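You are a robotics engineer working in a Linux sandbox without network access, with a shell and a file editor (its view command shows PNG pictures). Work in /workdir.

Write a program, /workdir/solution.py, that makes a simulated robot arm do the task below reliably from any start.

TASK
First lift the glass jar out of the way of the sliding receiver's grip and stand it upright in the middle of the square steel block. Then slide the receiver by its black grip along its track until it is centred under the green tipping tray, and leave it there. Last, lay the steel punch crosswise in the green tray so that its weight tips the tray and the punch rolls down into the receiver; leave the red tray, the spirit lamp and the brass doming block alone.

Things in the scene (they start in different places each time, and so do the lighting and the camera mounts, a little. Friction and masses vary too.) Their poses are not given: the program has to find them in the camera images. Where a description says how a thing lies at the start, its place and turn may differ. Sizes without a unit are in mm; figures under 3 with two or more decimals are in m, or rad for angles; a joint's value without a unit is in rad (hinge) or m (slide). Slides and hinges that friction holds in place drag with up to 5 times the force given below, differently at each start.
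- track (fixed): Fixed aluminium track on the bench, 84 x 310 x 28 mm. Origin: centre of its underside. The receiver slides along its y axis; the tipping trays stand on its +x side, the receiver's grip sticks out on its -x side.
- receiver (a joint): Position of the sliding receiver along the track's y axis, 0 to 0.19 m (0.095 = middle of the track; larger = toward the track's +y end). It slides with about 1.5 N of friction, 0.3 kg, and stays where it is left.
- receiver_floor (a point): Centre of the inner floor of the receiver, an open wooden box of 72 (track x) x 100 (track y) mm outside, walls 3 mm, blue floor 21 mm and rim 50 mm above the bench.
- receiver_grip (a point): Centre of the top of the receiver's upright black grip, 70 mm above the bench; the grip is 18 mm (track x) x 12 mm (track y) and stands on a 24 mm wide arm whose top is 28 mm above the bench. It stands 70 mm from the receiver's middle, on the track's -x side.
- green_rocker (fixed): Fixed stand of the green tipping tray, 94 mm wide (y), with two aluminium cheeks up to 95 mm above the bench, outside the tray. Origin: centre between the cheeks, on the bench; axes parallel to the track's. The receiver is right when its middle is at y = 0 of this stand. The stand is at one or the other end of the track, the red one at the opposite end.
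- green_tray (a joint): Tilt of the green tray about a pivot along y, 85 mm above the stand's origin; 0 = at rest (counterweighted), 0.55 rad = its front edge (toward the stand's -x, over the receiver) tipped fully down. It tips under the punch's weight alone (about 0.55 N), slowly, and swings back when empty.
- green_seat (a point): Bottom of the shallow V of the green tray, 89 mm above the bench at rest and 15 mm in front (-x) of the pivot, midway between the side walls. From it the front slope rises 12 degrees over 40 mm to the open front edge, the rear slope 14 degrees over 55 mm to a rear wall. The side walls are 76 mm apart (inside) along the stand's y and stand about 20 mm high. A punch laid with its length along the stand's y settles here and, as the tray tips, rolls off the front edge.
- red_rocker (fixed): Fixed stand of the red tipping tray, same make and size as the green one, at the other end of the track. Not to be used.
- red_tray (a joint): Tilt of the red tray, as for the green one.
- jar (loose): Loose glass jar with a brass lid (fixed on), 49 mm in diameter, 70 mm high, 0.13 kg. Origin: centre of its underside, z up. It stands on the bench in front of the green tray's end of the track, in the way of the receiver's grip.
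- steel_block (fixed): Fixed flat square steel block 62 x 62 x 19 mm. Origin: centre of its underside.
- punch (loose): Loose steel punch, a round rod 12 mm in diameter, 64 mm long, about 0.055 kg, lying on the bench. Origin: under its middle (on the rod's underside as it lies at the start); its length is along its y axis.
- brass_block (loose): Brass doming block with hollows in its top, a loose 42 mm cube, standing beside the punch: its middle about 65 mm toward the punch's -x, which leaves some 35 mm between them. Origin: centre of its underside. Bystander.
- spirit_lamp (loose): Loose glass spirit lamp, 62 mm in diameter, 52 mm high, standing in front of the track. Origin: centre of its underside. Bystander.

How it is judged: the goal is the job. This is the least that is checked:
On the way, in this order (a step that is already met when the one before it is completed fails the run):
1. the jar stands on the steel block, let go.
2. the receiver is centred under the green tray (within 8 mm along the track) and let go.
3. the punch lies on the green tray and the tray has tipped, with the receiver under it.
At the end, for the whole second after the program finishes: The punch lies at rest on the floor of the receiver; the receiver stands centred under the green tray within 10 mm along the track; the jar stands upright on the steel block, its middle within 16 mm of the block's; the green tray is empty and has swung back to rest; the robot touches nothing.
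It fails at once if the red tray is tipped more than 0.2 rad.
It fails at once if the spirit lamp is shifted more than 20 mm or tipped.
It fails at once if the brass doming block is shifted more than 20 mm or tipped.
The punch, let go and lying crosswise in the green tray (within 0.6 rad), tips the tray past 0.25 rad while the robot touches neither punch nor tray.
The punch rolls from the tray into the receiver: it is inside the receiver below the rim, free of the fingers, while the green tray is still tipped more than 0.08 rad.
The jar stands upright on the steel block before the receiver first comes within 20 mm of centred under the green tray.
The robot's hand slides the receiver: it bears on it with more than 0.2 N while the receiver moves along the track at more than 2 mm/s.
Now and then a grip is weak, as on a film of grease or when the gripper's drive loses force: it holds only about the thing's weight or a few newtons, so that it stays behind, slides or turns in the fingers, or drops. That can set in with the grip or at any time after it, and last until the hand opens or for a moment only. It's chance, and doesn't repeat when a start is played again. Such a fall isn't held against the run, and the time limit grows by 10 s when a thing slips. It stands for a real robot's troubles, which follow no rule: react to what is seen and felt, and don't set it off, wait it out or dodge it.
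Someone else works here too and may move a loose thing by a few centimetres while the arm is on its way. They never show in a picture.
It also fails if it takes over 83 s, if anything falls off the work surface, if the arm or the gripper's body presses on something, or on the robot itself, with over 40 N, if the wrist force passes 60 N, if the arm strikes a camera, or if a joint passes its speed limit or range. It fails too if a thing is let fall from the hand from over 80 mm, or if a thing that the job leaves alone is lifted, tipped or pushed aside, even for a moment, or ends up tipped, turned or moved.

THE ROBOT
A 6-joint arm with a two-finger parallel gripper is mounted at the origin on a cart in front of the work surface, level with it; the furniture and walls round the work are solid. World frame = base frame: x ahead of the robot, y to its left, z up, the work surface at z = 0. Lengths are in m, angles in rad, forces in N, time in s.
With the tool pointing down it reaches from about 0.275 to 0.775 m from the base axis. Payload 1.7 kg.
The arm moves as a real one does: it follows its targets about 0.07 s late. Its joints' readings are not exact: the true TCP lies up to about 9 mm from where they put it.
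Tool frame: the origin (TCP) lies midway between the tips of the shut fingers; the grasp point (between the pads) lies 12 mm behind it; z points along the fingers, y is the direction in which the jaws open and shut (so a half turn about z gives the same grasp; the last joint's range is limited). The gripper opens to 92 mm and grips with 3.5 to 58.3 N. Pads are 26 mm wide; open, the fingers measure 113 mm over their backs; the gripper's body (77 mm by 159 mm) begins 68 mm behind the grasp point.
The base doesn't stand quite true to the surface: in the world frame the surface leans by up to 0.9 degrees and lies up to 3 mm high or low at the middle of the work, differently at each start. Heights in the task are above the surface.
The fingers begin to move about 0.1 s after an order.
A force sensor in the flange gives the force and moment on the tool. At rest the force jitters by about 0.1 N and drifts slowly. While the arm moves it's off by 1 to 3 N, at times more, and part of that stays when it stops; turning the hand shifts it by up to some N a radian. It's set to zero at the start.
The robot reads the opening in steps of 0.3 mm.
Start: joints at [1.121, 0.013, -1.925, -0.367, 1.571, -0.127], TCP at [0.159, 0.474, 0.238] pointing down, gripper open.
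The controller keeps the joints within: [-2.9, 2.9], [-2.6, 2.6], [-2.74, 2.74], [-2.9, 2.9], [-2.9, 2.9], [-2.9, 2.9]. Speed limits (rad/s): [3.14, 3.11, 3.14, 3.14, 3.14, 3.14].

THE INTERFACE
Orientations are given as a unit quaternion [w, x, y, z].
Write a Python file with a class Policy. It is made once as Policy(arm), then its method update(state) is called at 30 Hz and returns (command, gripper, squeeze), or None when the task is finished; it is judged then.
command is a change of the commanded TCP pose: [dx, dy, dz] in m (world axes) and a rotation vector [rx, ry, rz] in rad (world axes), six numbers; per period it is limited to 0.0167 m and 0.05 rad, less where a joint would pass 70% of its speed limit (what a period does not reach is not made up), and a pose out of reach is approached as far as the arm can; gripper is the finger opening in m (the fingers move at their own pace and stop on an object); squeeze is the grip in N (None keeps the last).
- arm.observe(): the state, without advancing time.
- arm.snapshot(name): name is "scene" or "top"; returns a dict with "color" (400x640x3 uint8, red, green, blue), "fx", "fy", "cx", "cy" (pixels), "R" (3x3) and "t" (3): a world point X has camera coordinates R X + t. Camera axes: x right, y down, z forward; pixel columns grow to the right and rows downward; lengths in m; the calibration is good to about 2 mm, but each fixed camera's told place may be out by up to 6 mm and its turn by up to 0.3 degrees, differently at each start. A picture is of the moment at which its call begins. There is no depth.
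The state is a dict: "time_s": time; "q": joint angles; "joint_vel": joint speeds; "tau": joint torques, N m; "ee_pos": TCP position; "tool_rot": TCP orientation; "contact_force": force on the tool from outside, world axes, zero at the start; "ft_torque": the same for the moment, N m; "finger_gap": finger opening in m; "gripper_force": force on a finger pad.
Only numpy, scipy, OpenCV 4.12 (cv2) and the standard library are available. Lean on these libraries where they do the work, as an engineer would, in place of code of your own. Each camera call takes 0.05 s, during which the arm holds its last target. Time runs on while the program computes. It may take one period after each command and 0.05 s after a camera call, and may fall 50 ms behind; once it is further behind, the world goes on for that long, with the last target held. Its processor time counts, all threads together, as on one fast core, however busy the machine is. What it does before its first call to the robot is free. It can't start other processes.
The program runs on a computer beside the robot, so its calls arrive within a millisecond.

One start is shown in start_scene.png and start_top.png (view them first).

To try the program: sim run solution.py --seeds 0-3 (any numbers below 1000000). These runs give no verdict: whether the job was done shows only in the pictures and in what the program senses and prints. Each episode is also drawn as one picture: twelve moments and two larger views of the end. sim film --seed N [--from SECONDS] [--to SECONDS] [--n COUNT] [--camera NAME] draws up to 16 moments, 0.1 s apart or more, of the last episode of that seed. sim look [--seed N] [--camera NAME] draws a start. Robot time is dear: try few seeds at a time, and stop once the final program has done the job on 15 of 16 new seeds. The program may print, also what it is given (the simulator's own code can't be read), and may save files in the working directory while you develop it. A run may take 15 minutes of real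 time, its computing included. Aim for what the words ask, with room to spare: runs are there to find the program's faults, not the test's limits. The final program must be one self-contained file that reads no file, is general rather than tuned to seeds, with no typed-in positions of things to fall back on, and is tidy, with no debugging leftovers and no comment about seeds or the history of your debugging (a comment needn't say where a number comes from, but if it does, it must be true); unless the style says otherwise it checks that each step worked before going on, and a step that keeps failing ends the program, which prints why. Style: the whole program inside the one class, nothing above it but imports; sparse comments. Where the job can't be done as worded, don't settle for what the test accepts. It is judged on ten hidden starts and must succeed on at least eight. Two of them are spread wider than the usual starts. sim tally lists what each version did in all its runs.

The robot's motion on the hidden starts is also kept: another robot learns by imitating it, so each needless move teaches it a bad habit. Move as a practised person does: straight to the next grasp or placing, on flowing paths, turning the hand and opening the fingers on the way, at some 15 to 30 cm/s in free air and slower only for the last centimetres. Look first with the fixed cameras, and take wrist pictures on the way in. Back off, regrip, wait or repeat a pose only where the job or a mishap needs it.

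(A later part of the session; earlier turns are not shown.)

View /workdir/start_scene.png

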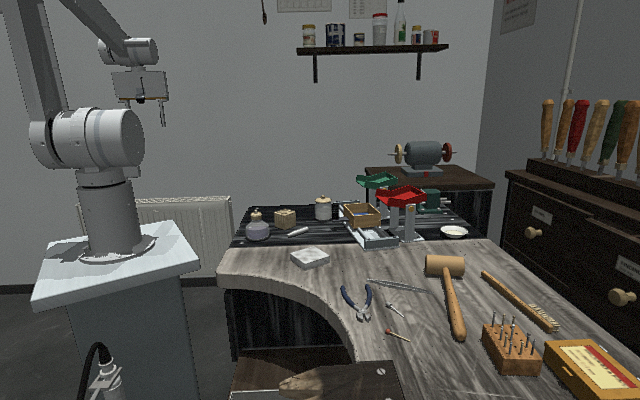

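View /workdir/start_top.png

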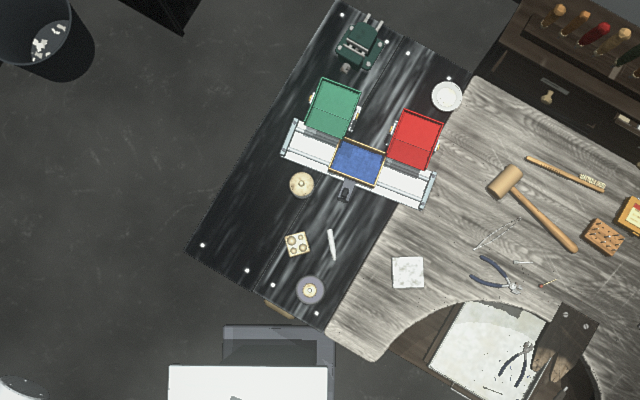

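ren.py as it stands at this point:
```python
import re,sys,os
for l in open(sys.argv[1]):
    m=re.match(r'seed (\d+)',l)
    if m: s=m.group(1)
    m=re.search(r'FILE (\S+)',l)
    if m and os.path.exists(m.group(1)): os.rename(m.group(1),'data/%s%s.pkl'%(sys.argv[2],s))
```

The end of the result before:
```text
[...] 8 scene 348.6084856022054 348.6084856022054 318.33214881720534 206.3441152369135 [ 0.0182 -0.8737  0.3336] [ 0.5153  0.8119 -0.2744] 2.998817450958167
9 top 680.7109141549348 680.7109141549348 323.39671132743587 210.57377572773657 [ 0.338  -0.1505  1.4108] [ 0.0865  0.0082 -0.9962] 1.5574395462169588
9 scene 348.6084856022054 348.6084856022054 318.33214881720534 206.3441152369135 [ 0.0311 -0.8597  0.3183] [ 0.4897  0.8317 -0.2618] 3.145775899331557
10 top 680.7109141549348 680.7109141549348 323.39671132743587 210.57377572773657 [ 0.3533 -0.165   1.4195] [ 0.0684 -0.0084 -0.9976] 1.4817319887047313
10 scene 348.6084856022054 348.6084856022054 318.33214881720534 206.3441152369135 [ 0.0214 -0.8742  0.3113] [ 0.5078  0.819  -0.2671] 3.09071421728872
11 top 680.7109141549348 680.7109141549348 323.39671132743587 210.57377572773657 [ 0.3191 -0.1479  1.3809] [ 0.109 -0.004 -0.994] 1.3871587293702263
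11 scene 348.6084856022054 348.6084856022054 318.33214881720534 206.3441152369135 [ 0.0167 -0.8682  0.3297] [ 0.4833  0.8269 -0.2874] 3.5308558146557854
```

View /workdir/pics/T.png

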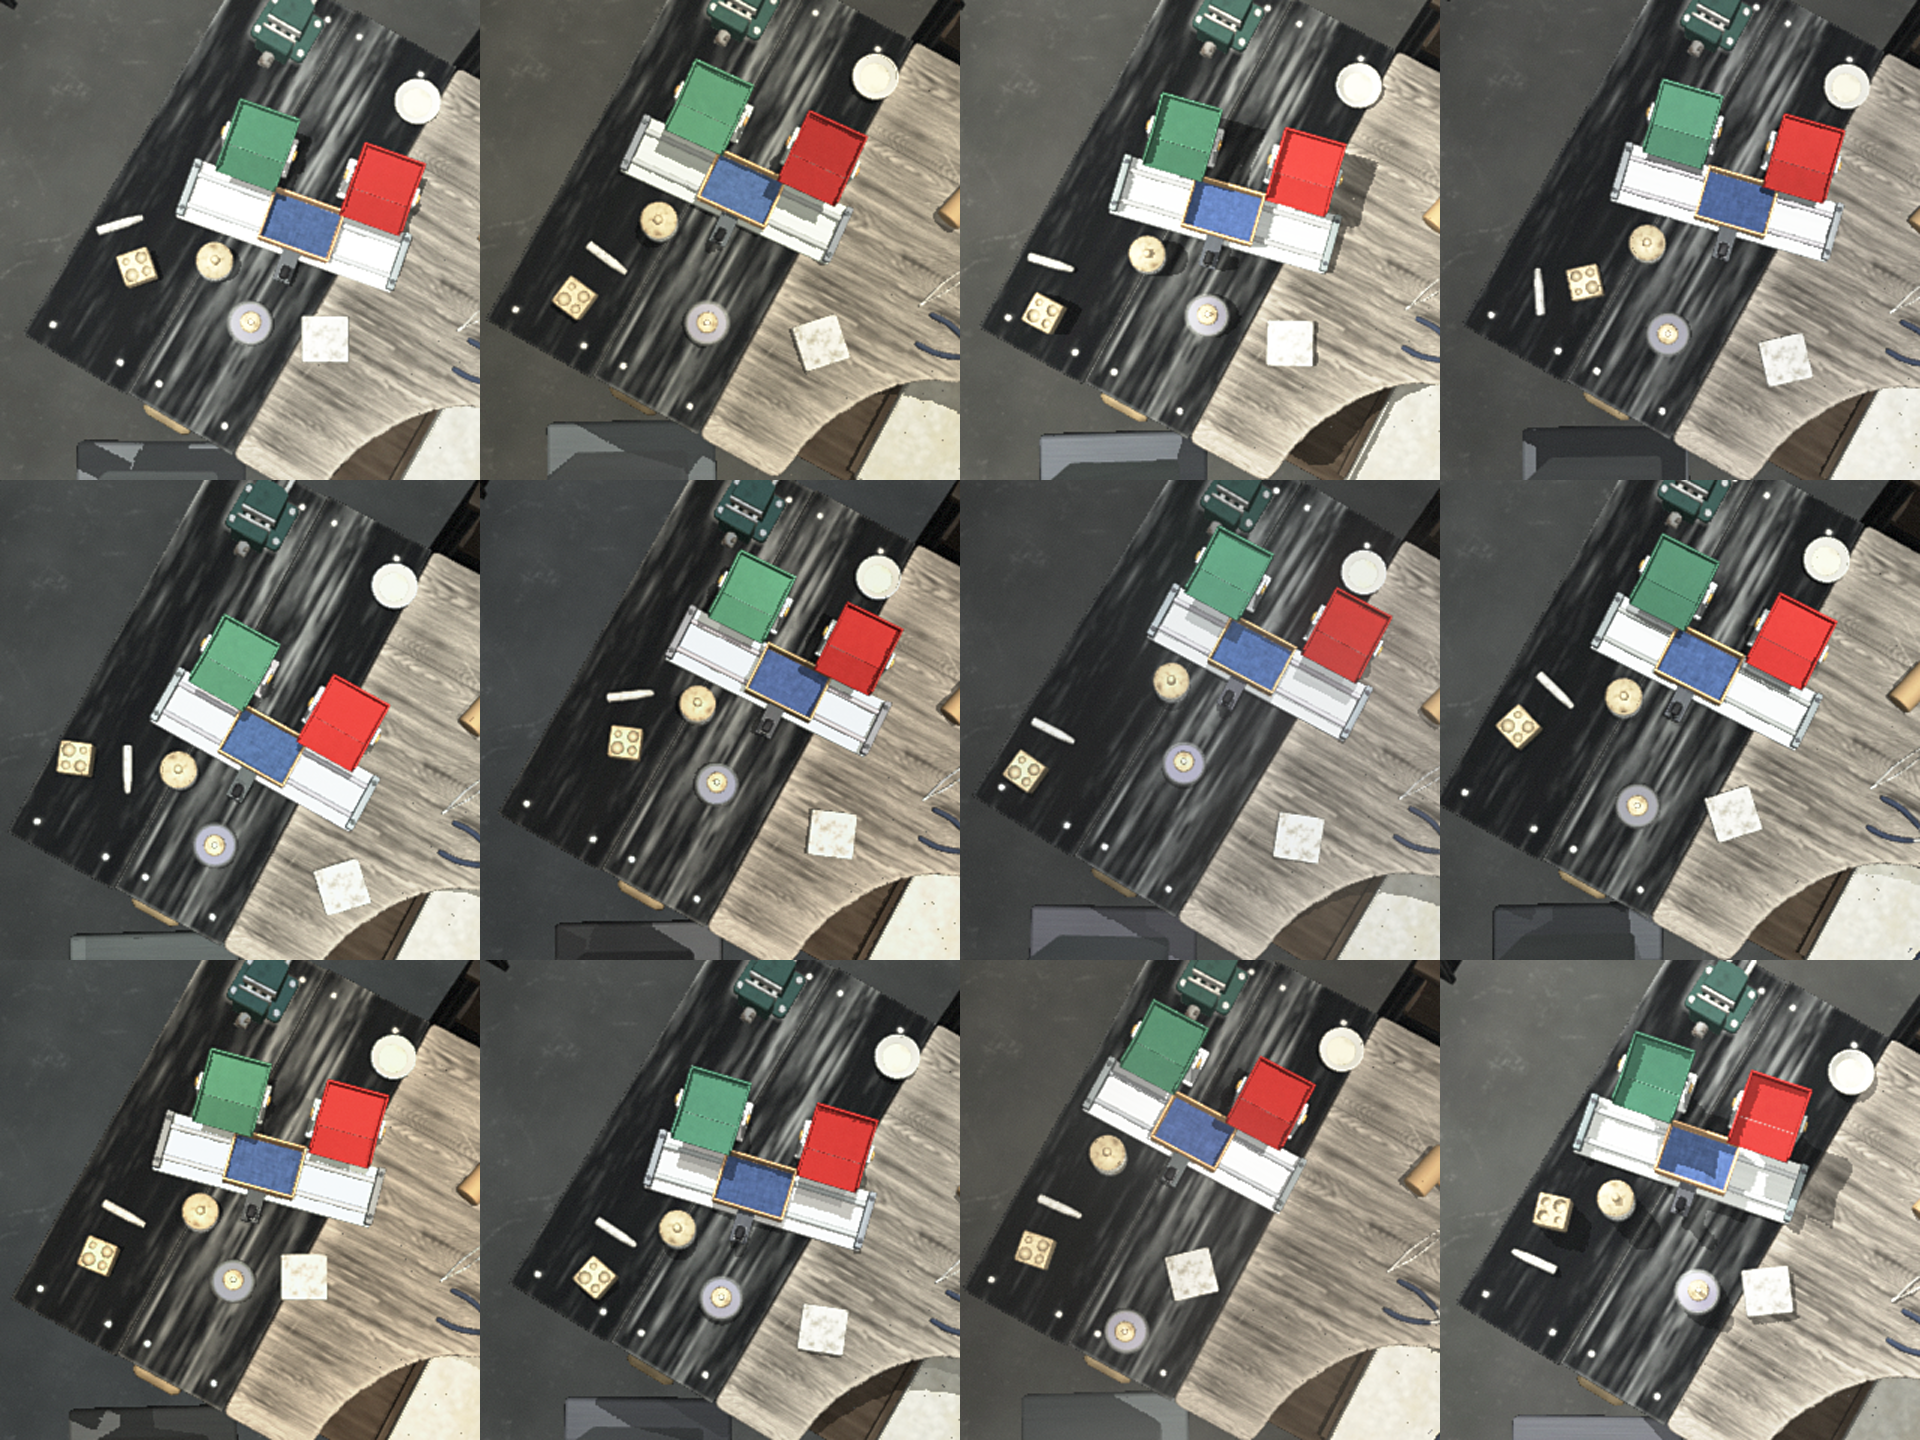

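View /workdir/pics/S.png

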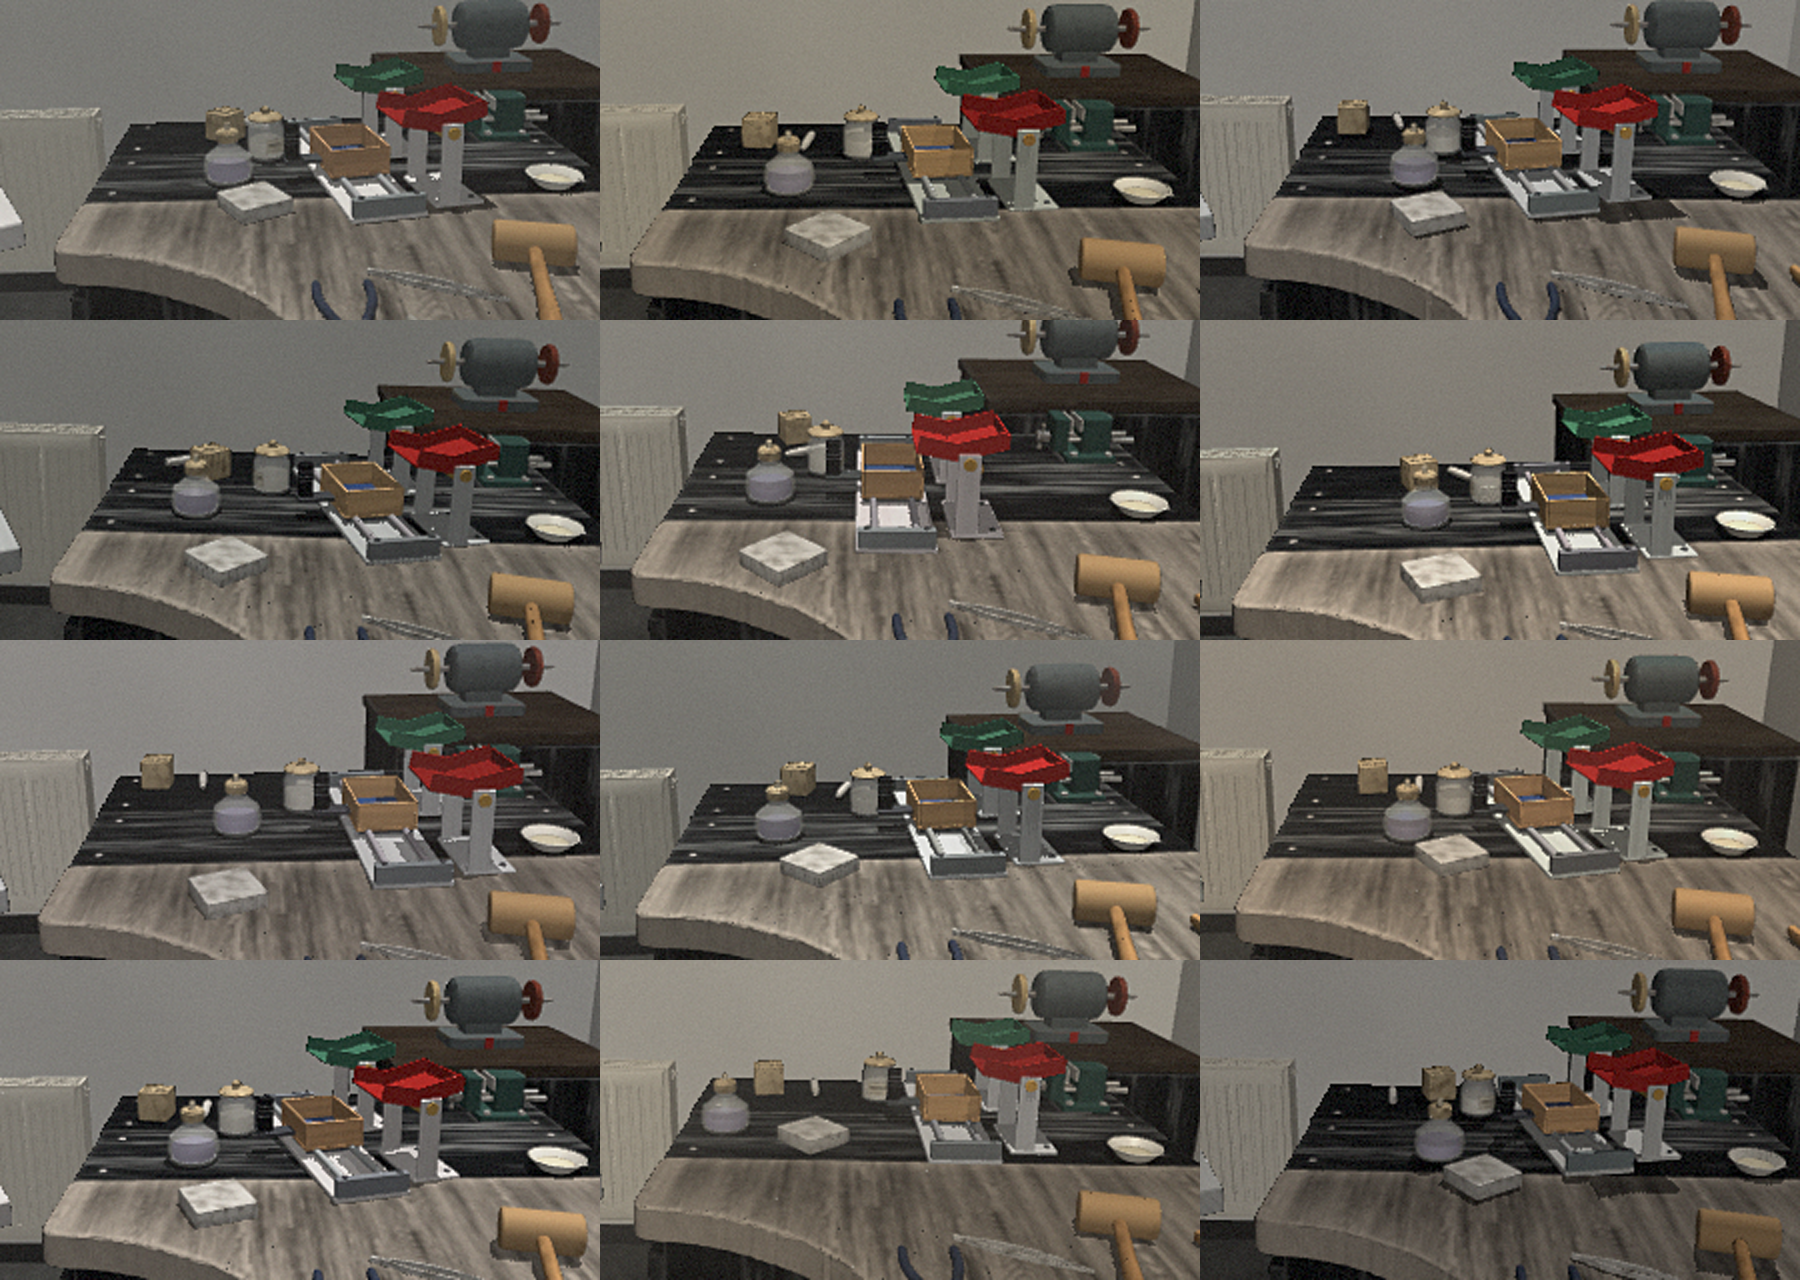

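```bash
cd /workdir; cat > util.py <<'E'
import pickle,numpy as np,cv2
np.set_printoptions(precision=4,suppress=True,linewidth=160)
def load(n): return pickle.load(open(f'/workdir/data/{n}.pkl','rb'))
def proj(c,X):
    P=np.asarray(X)@np.array(c['R']).T+c['t']
    return np.stack([c['fx']*P[...,0]/P[...,2]+c['cx'],c['fy']*P[...,1]/P[...,2]+c['cy']],-1)
def back(c,uv,z):
    R=np.array(c['R']);o=-R.T@c['t'];d=R.T@np.array([(uv[0]-c['cx'])/c['fx'],(uv[1]-c['cy'])/c['fy'],1])
    return o+d*(z-o[2])/d[2]
def crop(c,uv,w,h,k,interp=cv2.INTER_NEAREST):
    u,v=int(uv[0]),int(uv[1]);im=cv2.copyMakeBorder(c['color'],200,200,200,200,0)
    return cv2.resize(im[200+v-h:200+v+h,200+u-w:200+u+w,::-1],None,fx=k,fy=k,interpolation=interp)
E
python3 - <<'E'
from util import *
d=load('s0');e=load('s11')
cv2.imwrite('pics/a.png',np.vstack([crop(d['top'],(345,185),125,95,6),]))
cv2.imwrite('pics/b.png',np.vstack([crop(d['scene'],(350,225),100,50,8),crop(d['scene'],proj(d['scene'],d['state']['ee_pos']+[0,0,.06]),100,50,8)]))
print(proj(d['scene'],d['state']['ee_pos']),proj(d['top'],d['state']['ee_pos']))
for uv in[(313,204),(386,256),(250,180),(343,125)]:print(back(d['top'],uv,0))
E
```

View /workdir/pics/a.png

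View /workdir/pics/b.png

```text
[157.0378 138.8811] [-46.5446 382.5812]
[ 0.4826 -0.1216  0.    ]
[ 0.3763 -0.2711  0.    ]
[0.5321 0.0087 0.    ]
[ 0.6476 -0.1832  0.    ]
```

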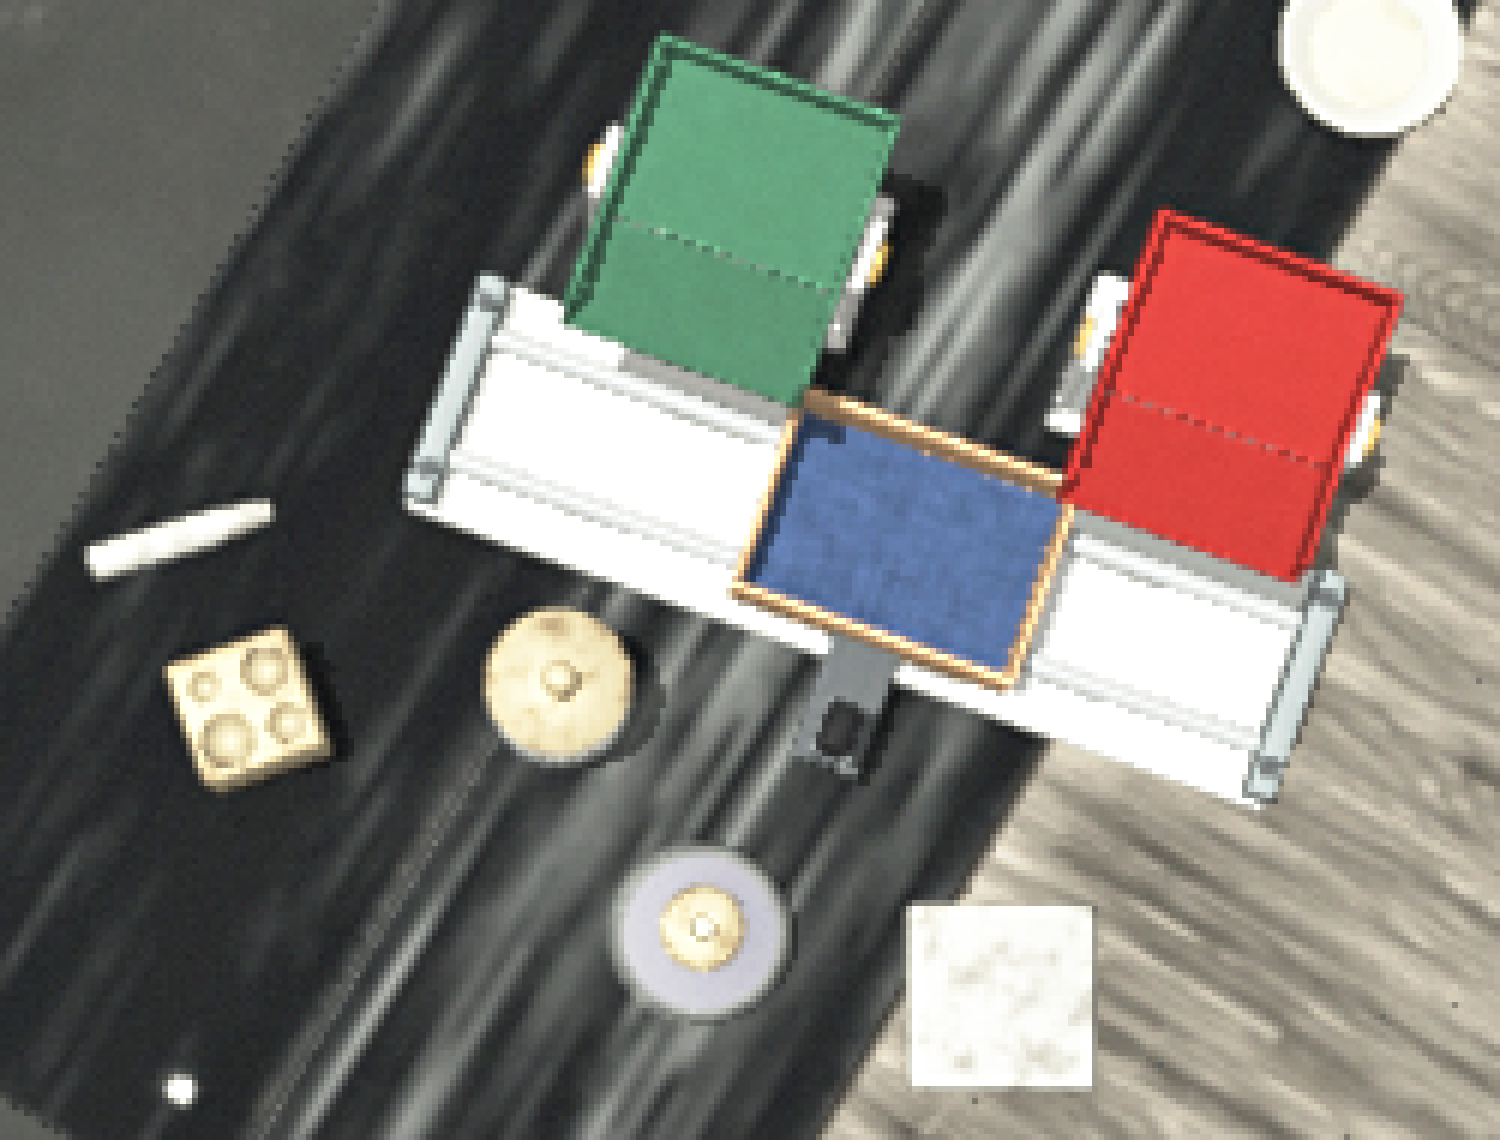

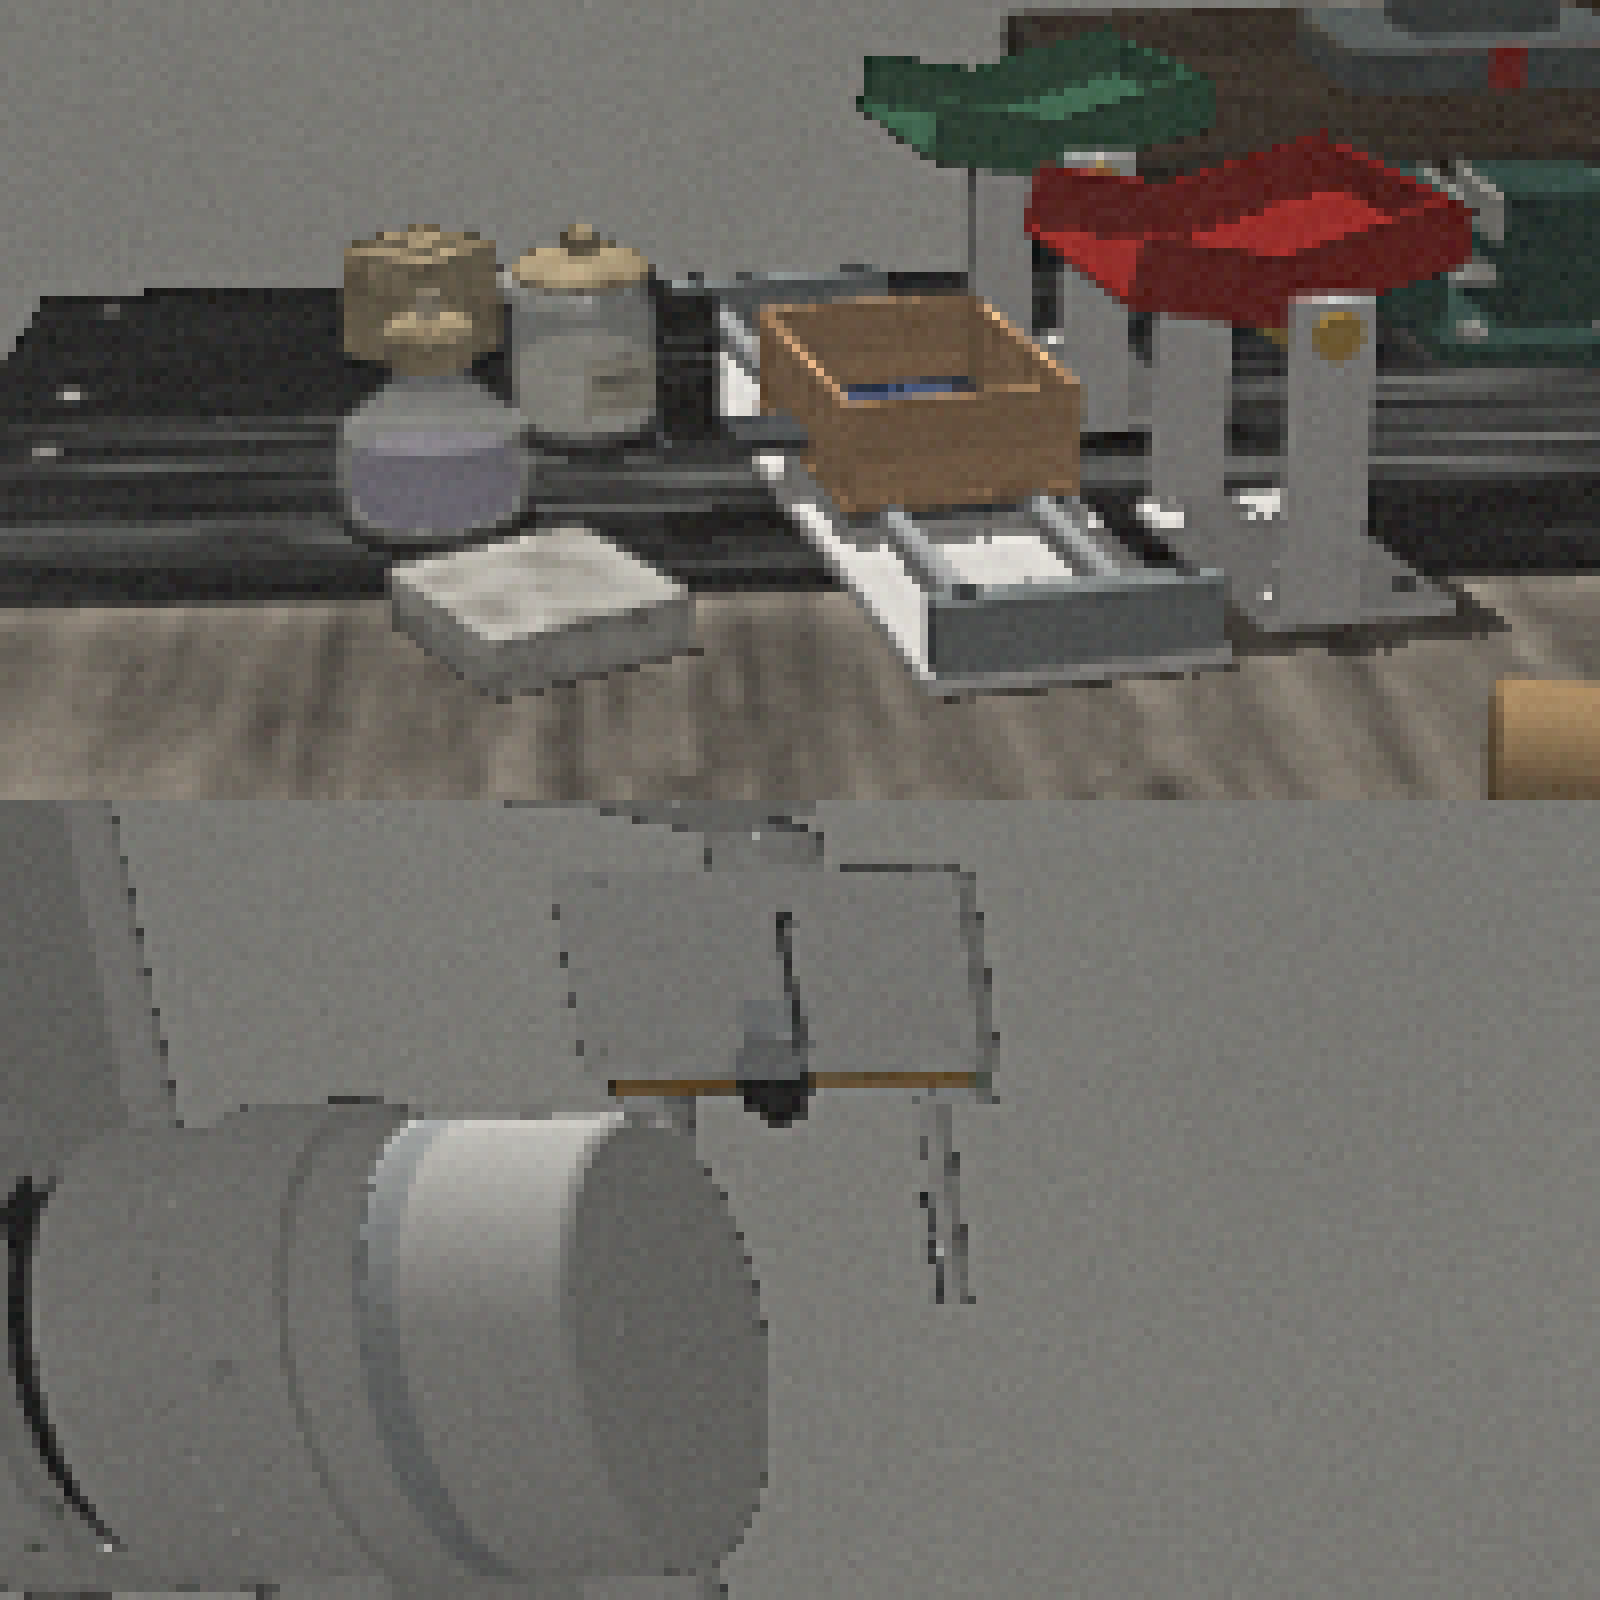

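```bash
cd /workdir; cat > hover.py <<'E'
import numpy as np, pickle
from scipy.spatial.transform import Rotation as Ro
class Policy:
    def __init__(s, arm):
        s.arm=arm; s.st=arm.observe(); s.p=s.st['ee_pos'].copy(); q=s.st['tool_rot']; s.yaw=2*np.arctan2(q[2],q[1]); s.log=[]; s.pics=[]; s.g=s.run()
    def snap(s):
        s.pics.append(dict(state=s.arm.observe(),top=s.arm.snapshot('top'),scene=s.arm.snapshot('scene')))
    def run(s):
        s.snap()
        for p,y,g in [((.5,.0,.13),0.3,.04),((.48,-.12,.11),1.2,.09),((.38,-.27,.11),-.4,.05),((.6,-.15,.16),-1.9,.012)]:
            p0,y0=s.p.copy(),s.yaw; n=int(max(np.linalg.norm(p-p0)/.2,abs(y-y0)/.75)*30)
            for i in range(1,n+12):
                u=min(1,i/n);u=u*u*(3-2*u); pn=p0+(p-p0)*u; yn=y0+(y-y0)*u
                c=[*(pn-s.p),0,0,yn-s.yaw]; s.p,s.yaw=pn,yn
                yield c,g,20
            s.snap()
        f='/workdir/data/h_%d.pkl'%(abs(s.pics[0]['top']['t'][0])*1e9%1e6)
        pickle.dump(dict(pics=s.pics,log=s.log),open(f,'wb')); print('FILE',f)
    def update(s,st):
        s.st=st; s.log.append(dict(st,cmd=s.p.copy(),yaw=s.yaw)); return next(s.g,None)
E
sim run hover.py --seeds 0-1 | tee h.log; python3 ren.py h.log h; python3 - <<'E'
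from util import *
rows=[];r2=[]
for s in(0,1):
    d=load(f'h{s}')
    rows.append(np.hstack([crop(p['top'],proj(p['top'],p['state']['ee_pos']+[0,0,.1]),80,80,3,cv2.INTER_CUBIC) for p in d['pics'][1:]]))
    r2.append(np.hstack([crop(p['scene'],proj(p['scene'],p['state']['ee_pos']+[0,0,.07]),60,70,4,cv2.INTER_CUBIC) for p in d['pics'][1:]]))
cv2.imwrite('pics/a.png',np.vstack(rows));cv2.imwrite('pics/b.png',np.vstack(r2))
for l in d['log'][:150:4]: print(round(l['time_s'],2),l['cmd'],(l['ee_pos']-l['cmd'])*1e3,l['contact_force'],l['ft_torque'],l['finger_gap'],l['tool_rot'][[0,3]])
E
```

View /workdir/pics/a.png

View /workdir/pics/b.png

```text
seed 0: ran (11.53 s)
  peaks (forces smoothed over 0.04 s; joint_speed as a share of its limit): {'wrist_N': 0.47, 'joint_speed': 0.46}
  printed:
    FILE /workdir/data/h_252655.pkl
seed 1: ran (11.53 s)
  peaks (forces smoothed over 0.04 s; joint_speed as a share of its limit): {'wrist_N': 0.47, 'joint_speed': 0.45}
  printed:
    FILE /workdir/data/h_406178.pkl
seed 0 drawn, picture: /workdir/pics/film_14_0.png
seed 1 drawn, picture: /workdir/pics/film_14_1.png
2 run
0.0 [0.1585 0.4739 0.238 ] [0. 0. 0.] [0. 0. 0.] [0.0142 0.0095 0.0054] 0.091924 [ 0.0003 -0.0006]
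0.23 [0.1605 0.4712 0.2373] [-1.9015  2.739   0.8405] [-0.1316  0.0769  0.0075] [0.021  0.0189 0.0014] 0.088976 [ 0.0002 -0.0004]
0.37 [0.1663 0.4631 0.2355] [-3.8364  5.9729  2.2441] [-0.2801  0.4802 -0.0528] [0.0215 0.0098 0.0215] 0.058692 [-0.0001  0.0003]
0.5 [0.1754 0.4504 0.2326] [-5.1382  7.1126  2.007 ] [-0.4925  0.8799  0.6888] [0.0047 0.0123 0.0085] 0.041272 [ 0.0001 -0.0002]
0.63 [0.1876 0.4335 0.2287] [-6.132   8.6605  2.4418] [-0.9943  0.9853 -0.5634] [0.0049 0.0255 0.0019] 0.0402 [ 0.0001 -0.0001]
0.77 [0.2025 0.4129 0.2241] [-7.2971 10.3003  2.8817] [-0.3037  0.9219  0.0413] [0.0236 0.0162 0.0035] 0.039932 [ 0.     -0.0001]
0.9 [0.2196 0.3891 0.2186] [-8.4191 11.7417  3.2345] [-1.0119  0.388   0.2575] [0.0399 0.0077 0.0166] 0.039932 [ 0.     -0.0001]
1.03 [0.2386 0.3627 0.2126] [-9.3587 12.9471  3.567 ] [-1.6624 -0.7531  1.046 ] [0.0189 0.0175 0.0178] 0.039932 [-0.  0.]
1.17 [0.2592 0.3342 0.2061] [-10.121   13.9163   3.8732] [-2.4401 -0.2318 -0.557 ] [0.0007 0.0095 0.0226] 0.039932 [-0.0001  0.0002]
1.3 [0.2809 0.304  0.1993] [-10.6878  14.6458   4.1499] [-2.3945 -0.5381  1.2633] [0.0084 0.0049 0.0018] 0.039932 [-0.0001  0.0003]
1.43 [0.3034 0.2728 0.1921] [-11.0581  15.1305   4.383 ] [-0.885   0.3748 -1.0097] [0.0043 0.0204 0.0245] 0.039932 [-0.0001  0.0005]
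1.57 [0.3264 0.241  0.1849] [-11.2189  15.356    4.9709] [-2.9747 -0.4432 -1.0708] [-0.0075  0.0177  0.011 ] 0.039932 [-0.0001  0.0012]
1.7 [0.3493 0.2091 0.1776] [-10.7393  15.5401   7.2297] [-3.9351 -1.3155 -0.1972] [-0.0141  0.017   0.03  ] 0.039932 [-0.0002  0.0041]
1.83 [0.372  0.1776 0.1705] [-10.5265  15.191    7.2164] [-3.6608 -0.7538  1.1647] [-0.0243  0.0235  0.0035] 0.039932 [0.    0.004]
1.97 [0.394  0.1472 0.1635] [-11.8771  14.1378   4.9994] [-4.2989  0.2517  0.1974] [0.0021 0.0242 0.014 ] 0.039932 [0.0001 0.0016]
2.1 [0.4148 0.1182 0.1569] [-11.4696  13.3979   4.717 ] [-4.3665 -0.6986  0.3381] [-0.0094  0.0212 -0.002 ] 0.039932 [0.0001 0.0013]
2.23 [0.4343 0.0912 0.1508] [-10.6314  12.4305   4.6472] [-3.4511 -0.9318 -0.3593] [-0.0111  0.0063 -0.0137] 0.039932 [0.0002 0.0013]
2.37 [0.4519 0.0667 0.1452] [-9.7434 11.1791  4.3426] [-4.6503 -0.7907  0.0845] [-0.0119  0.0149 -0.0209] 0.039932 [0.0002 0.0011]
2.5 [0.4674 0.0453 0.1403] [-8.6193  9.6669  4.0193] [-5.2248 -0.5389 -0.0585] [-0.0207  0.0066  0.0004] 0.039932 [0.0002 0.001 ]
2.63 [0.4803 0.0274 0.1362] [-7.298   7.8869  3.6393] [-5.7753 -0.7888  0.4534] [-0.012   0.0156 -0.0137] 0.039932 [0.0002 0.0009]
2.77 [0.4902 0.0136 0.1331] [-5.6266  5.8808  3.1511] [-6.4512 -0.7266  0.5493] [-0.0255  0.0116 -0.    ] 0.039932 [0.0002 0.0008]
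2.9 [0.4969 0.0043 0.131 ] [-3.2023  3.7487  2.1194] [-6.4904 -0.4882 -0.2688] [-0.0253  0.0166  0.0039] 0.039932 [0.0001 0.0005]
3.03 [0.4999 0.0002 0.13  ] [-1.166   1.4209  0.8847] [-5.3229 -0.3636  0.1484] [-0.0172  0.0144 -0.008 ] 0.039932 [-0.     -0.0001]
3.17 [0.5  0.   0.13] [-0.1026  0.1593  0.4108] [-6.5282 -0.4304  0.0921] [-0.0025  0.0199 -0.0055] 0.039932 [-0.0001 -0.0002]
3.3 [0.5  0.   0.13] [-0.0881  0.1548  0.4252] [-6.6869 -0.8319  0.1811] [0.0064 0.0313 0.0109] 0.039932 [-0.0001 -0.0002]
3.43 [0.5  0.   0.13] [-0.0888  0.1591  0.4252] [-6.572  -0.3072  0.0326] [0.0001 0.0054 0.004 ] 0.039932 [-0.     -0.0002]
3.67 [ 0.4993 -0.0041  0.1293] [0.8176 3.4741 1.3099] [-6.5279  0.2268 -0.1535] [ 0.0506  0.0244 -0.0136] 0.043148 [0.0001 0.0003]
3.8 [ 0.4975 -0.0151  0.1275] [3.217  6.7157 3.6635] [-4.8987 -0.0389  0.0787] [ 0.0126  0.0076 -0.0074] 0.073164 [0.0008 0.0024]
3.93 [ 0.4948 -0.0311  0.1248] [3.5955 8.806  4.2996] [-5.6312 -0.2463 -0.8128] [ 0.0284  0.0184 -0.0037] 0.088976 [0.0011 0.0025]
4.07 [ 0.4917 -0.05    0.1217] [3.7512 9.8755 4.5686] [-3.3861  0.4529  0.3296] [0.0226 0.0242 0.0156] 0.090048 [0.0014 0.0025]
4.2 [ 0.4883 -0.07    0.1183] [3.7593 9.9567 4.5469] [-3.2846 -1.1916  0.1748] [-0.0115  0.0056  0.0057] 0.090048 [0.0016 0.0022]
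4.33 [ 0.4852 -0.0889  0.1152] [3.5979 9.077  4.3629] [-2.1565 -0.8367  0.6305] [-0.0086  0.0153  0.0054] 0.090048 [0.0018 0.002 ]
4.47 [ 0.4825 -0.1049  0.1125] [3.2888 7.2335 4.0114] [-1.3346 -0.0467 -0.1397] [0.0114 0.0353 0.0106] 0.090048 [0.002  0.0017]
4.6 [ 0.4807 -0.1159  0.1107] [2.6762 4.4826 3.3451] [-0.0034 -0.4016  0.7069] [-0.018   0.0011  0.0114] 0.090048 [0.0019 0.0014]
4.73 [ 0.48 -0.12  0.11] [1.6915 0.8843 2.2933] [-0.0411  0.0235  0.3371] [-0.026   0.0258  0.0084] 0.090048 [0.0015 0.0011]
4.87 [ 0.48 -0.12  0.11] [ 1.4068 -0.2675  1.953 ] [0.4833 0.3651 0.5363] [ 0.0062 -0.0019  0.0106] 0.090048 [0.0014 0.001 ]
5.0 [ 0.48 -0.12  0.11] [ 0.9418 -0.0839  1.4973] [-0.2791 -0.1807  0.5235] [0.0357 0.0104 0.0127] 0.090048 [0.001  0.0007]
5.23 [ 0.4799 -0.1201  0.11  ] [0.4659 0.2348 0.9631] [0.0259 0.8343 0.9107] [0.0177 0.0089 0.0181] 0.090048 [0.0004 0.0003]
```

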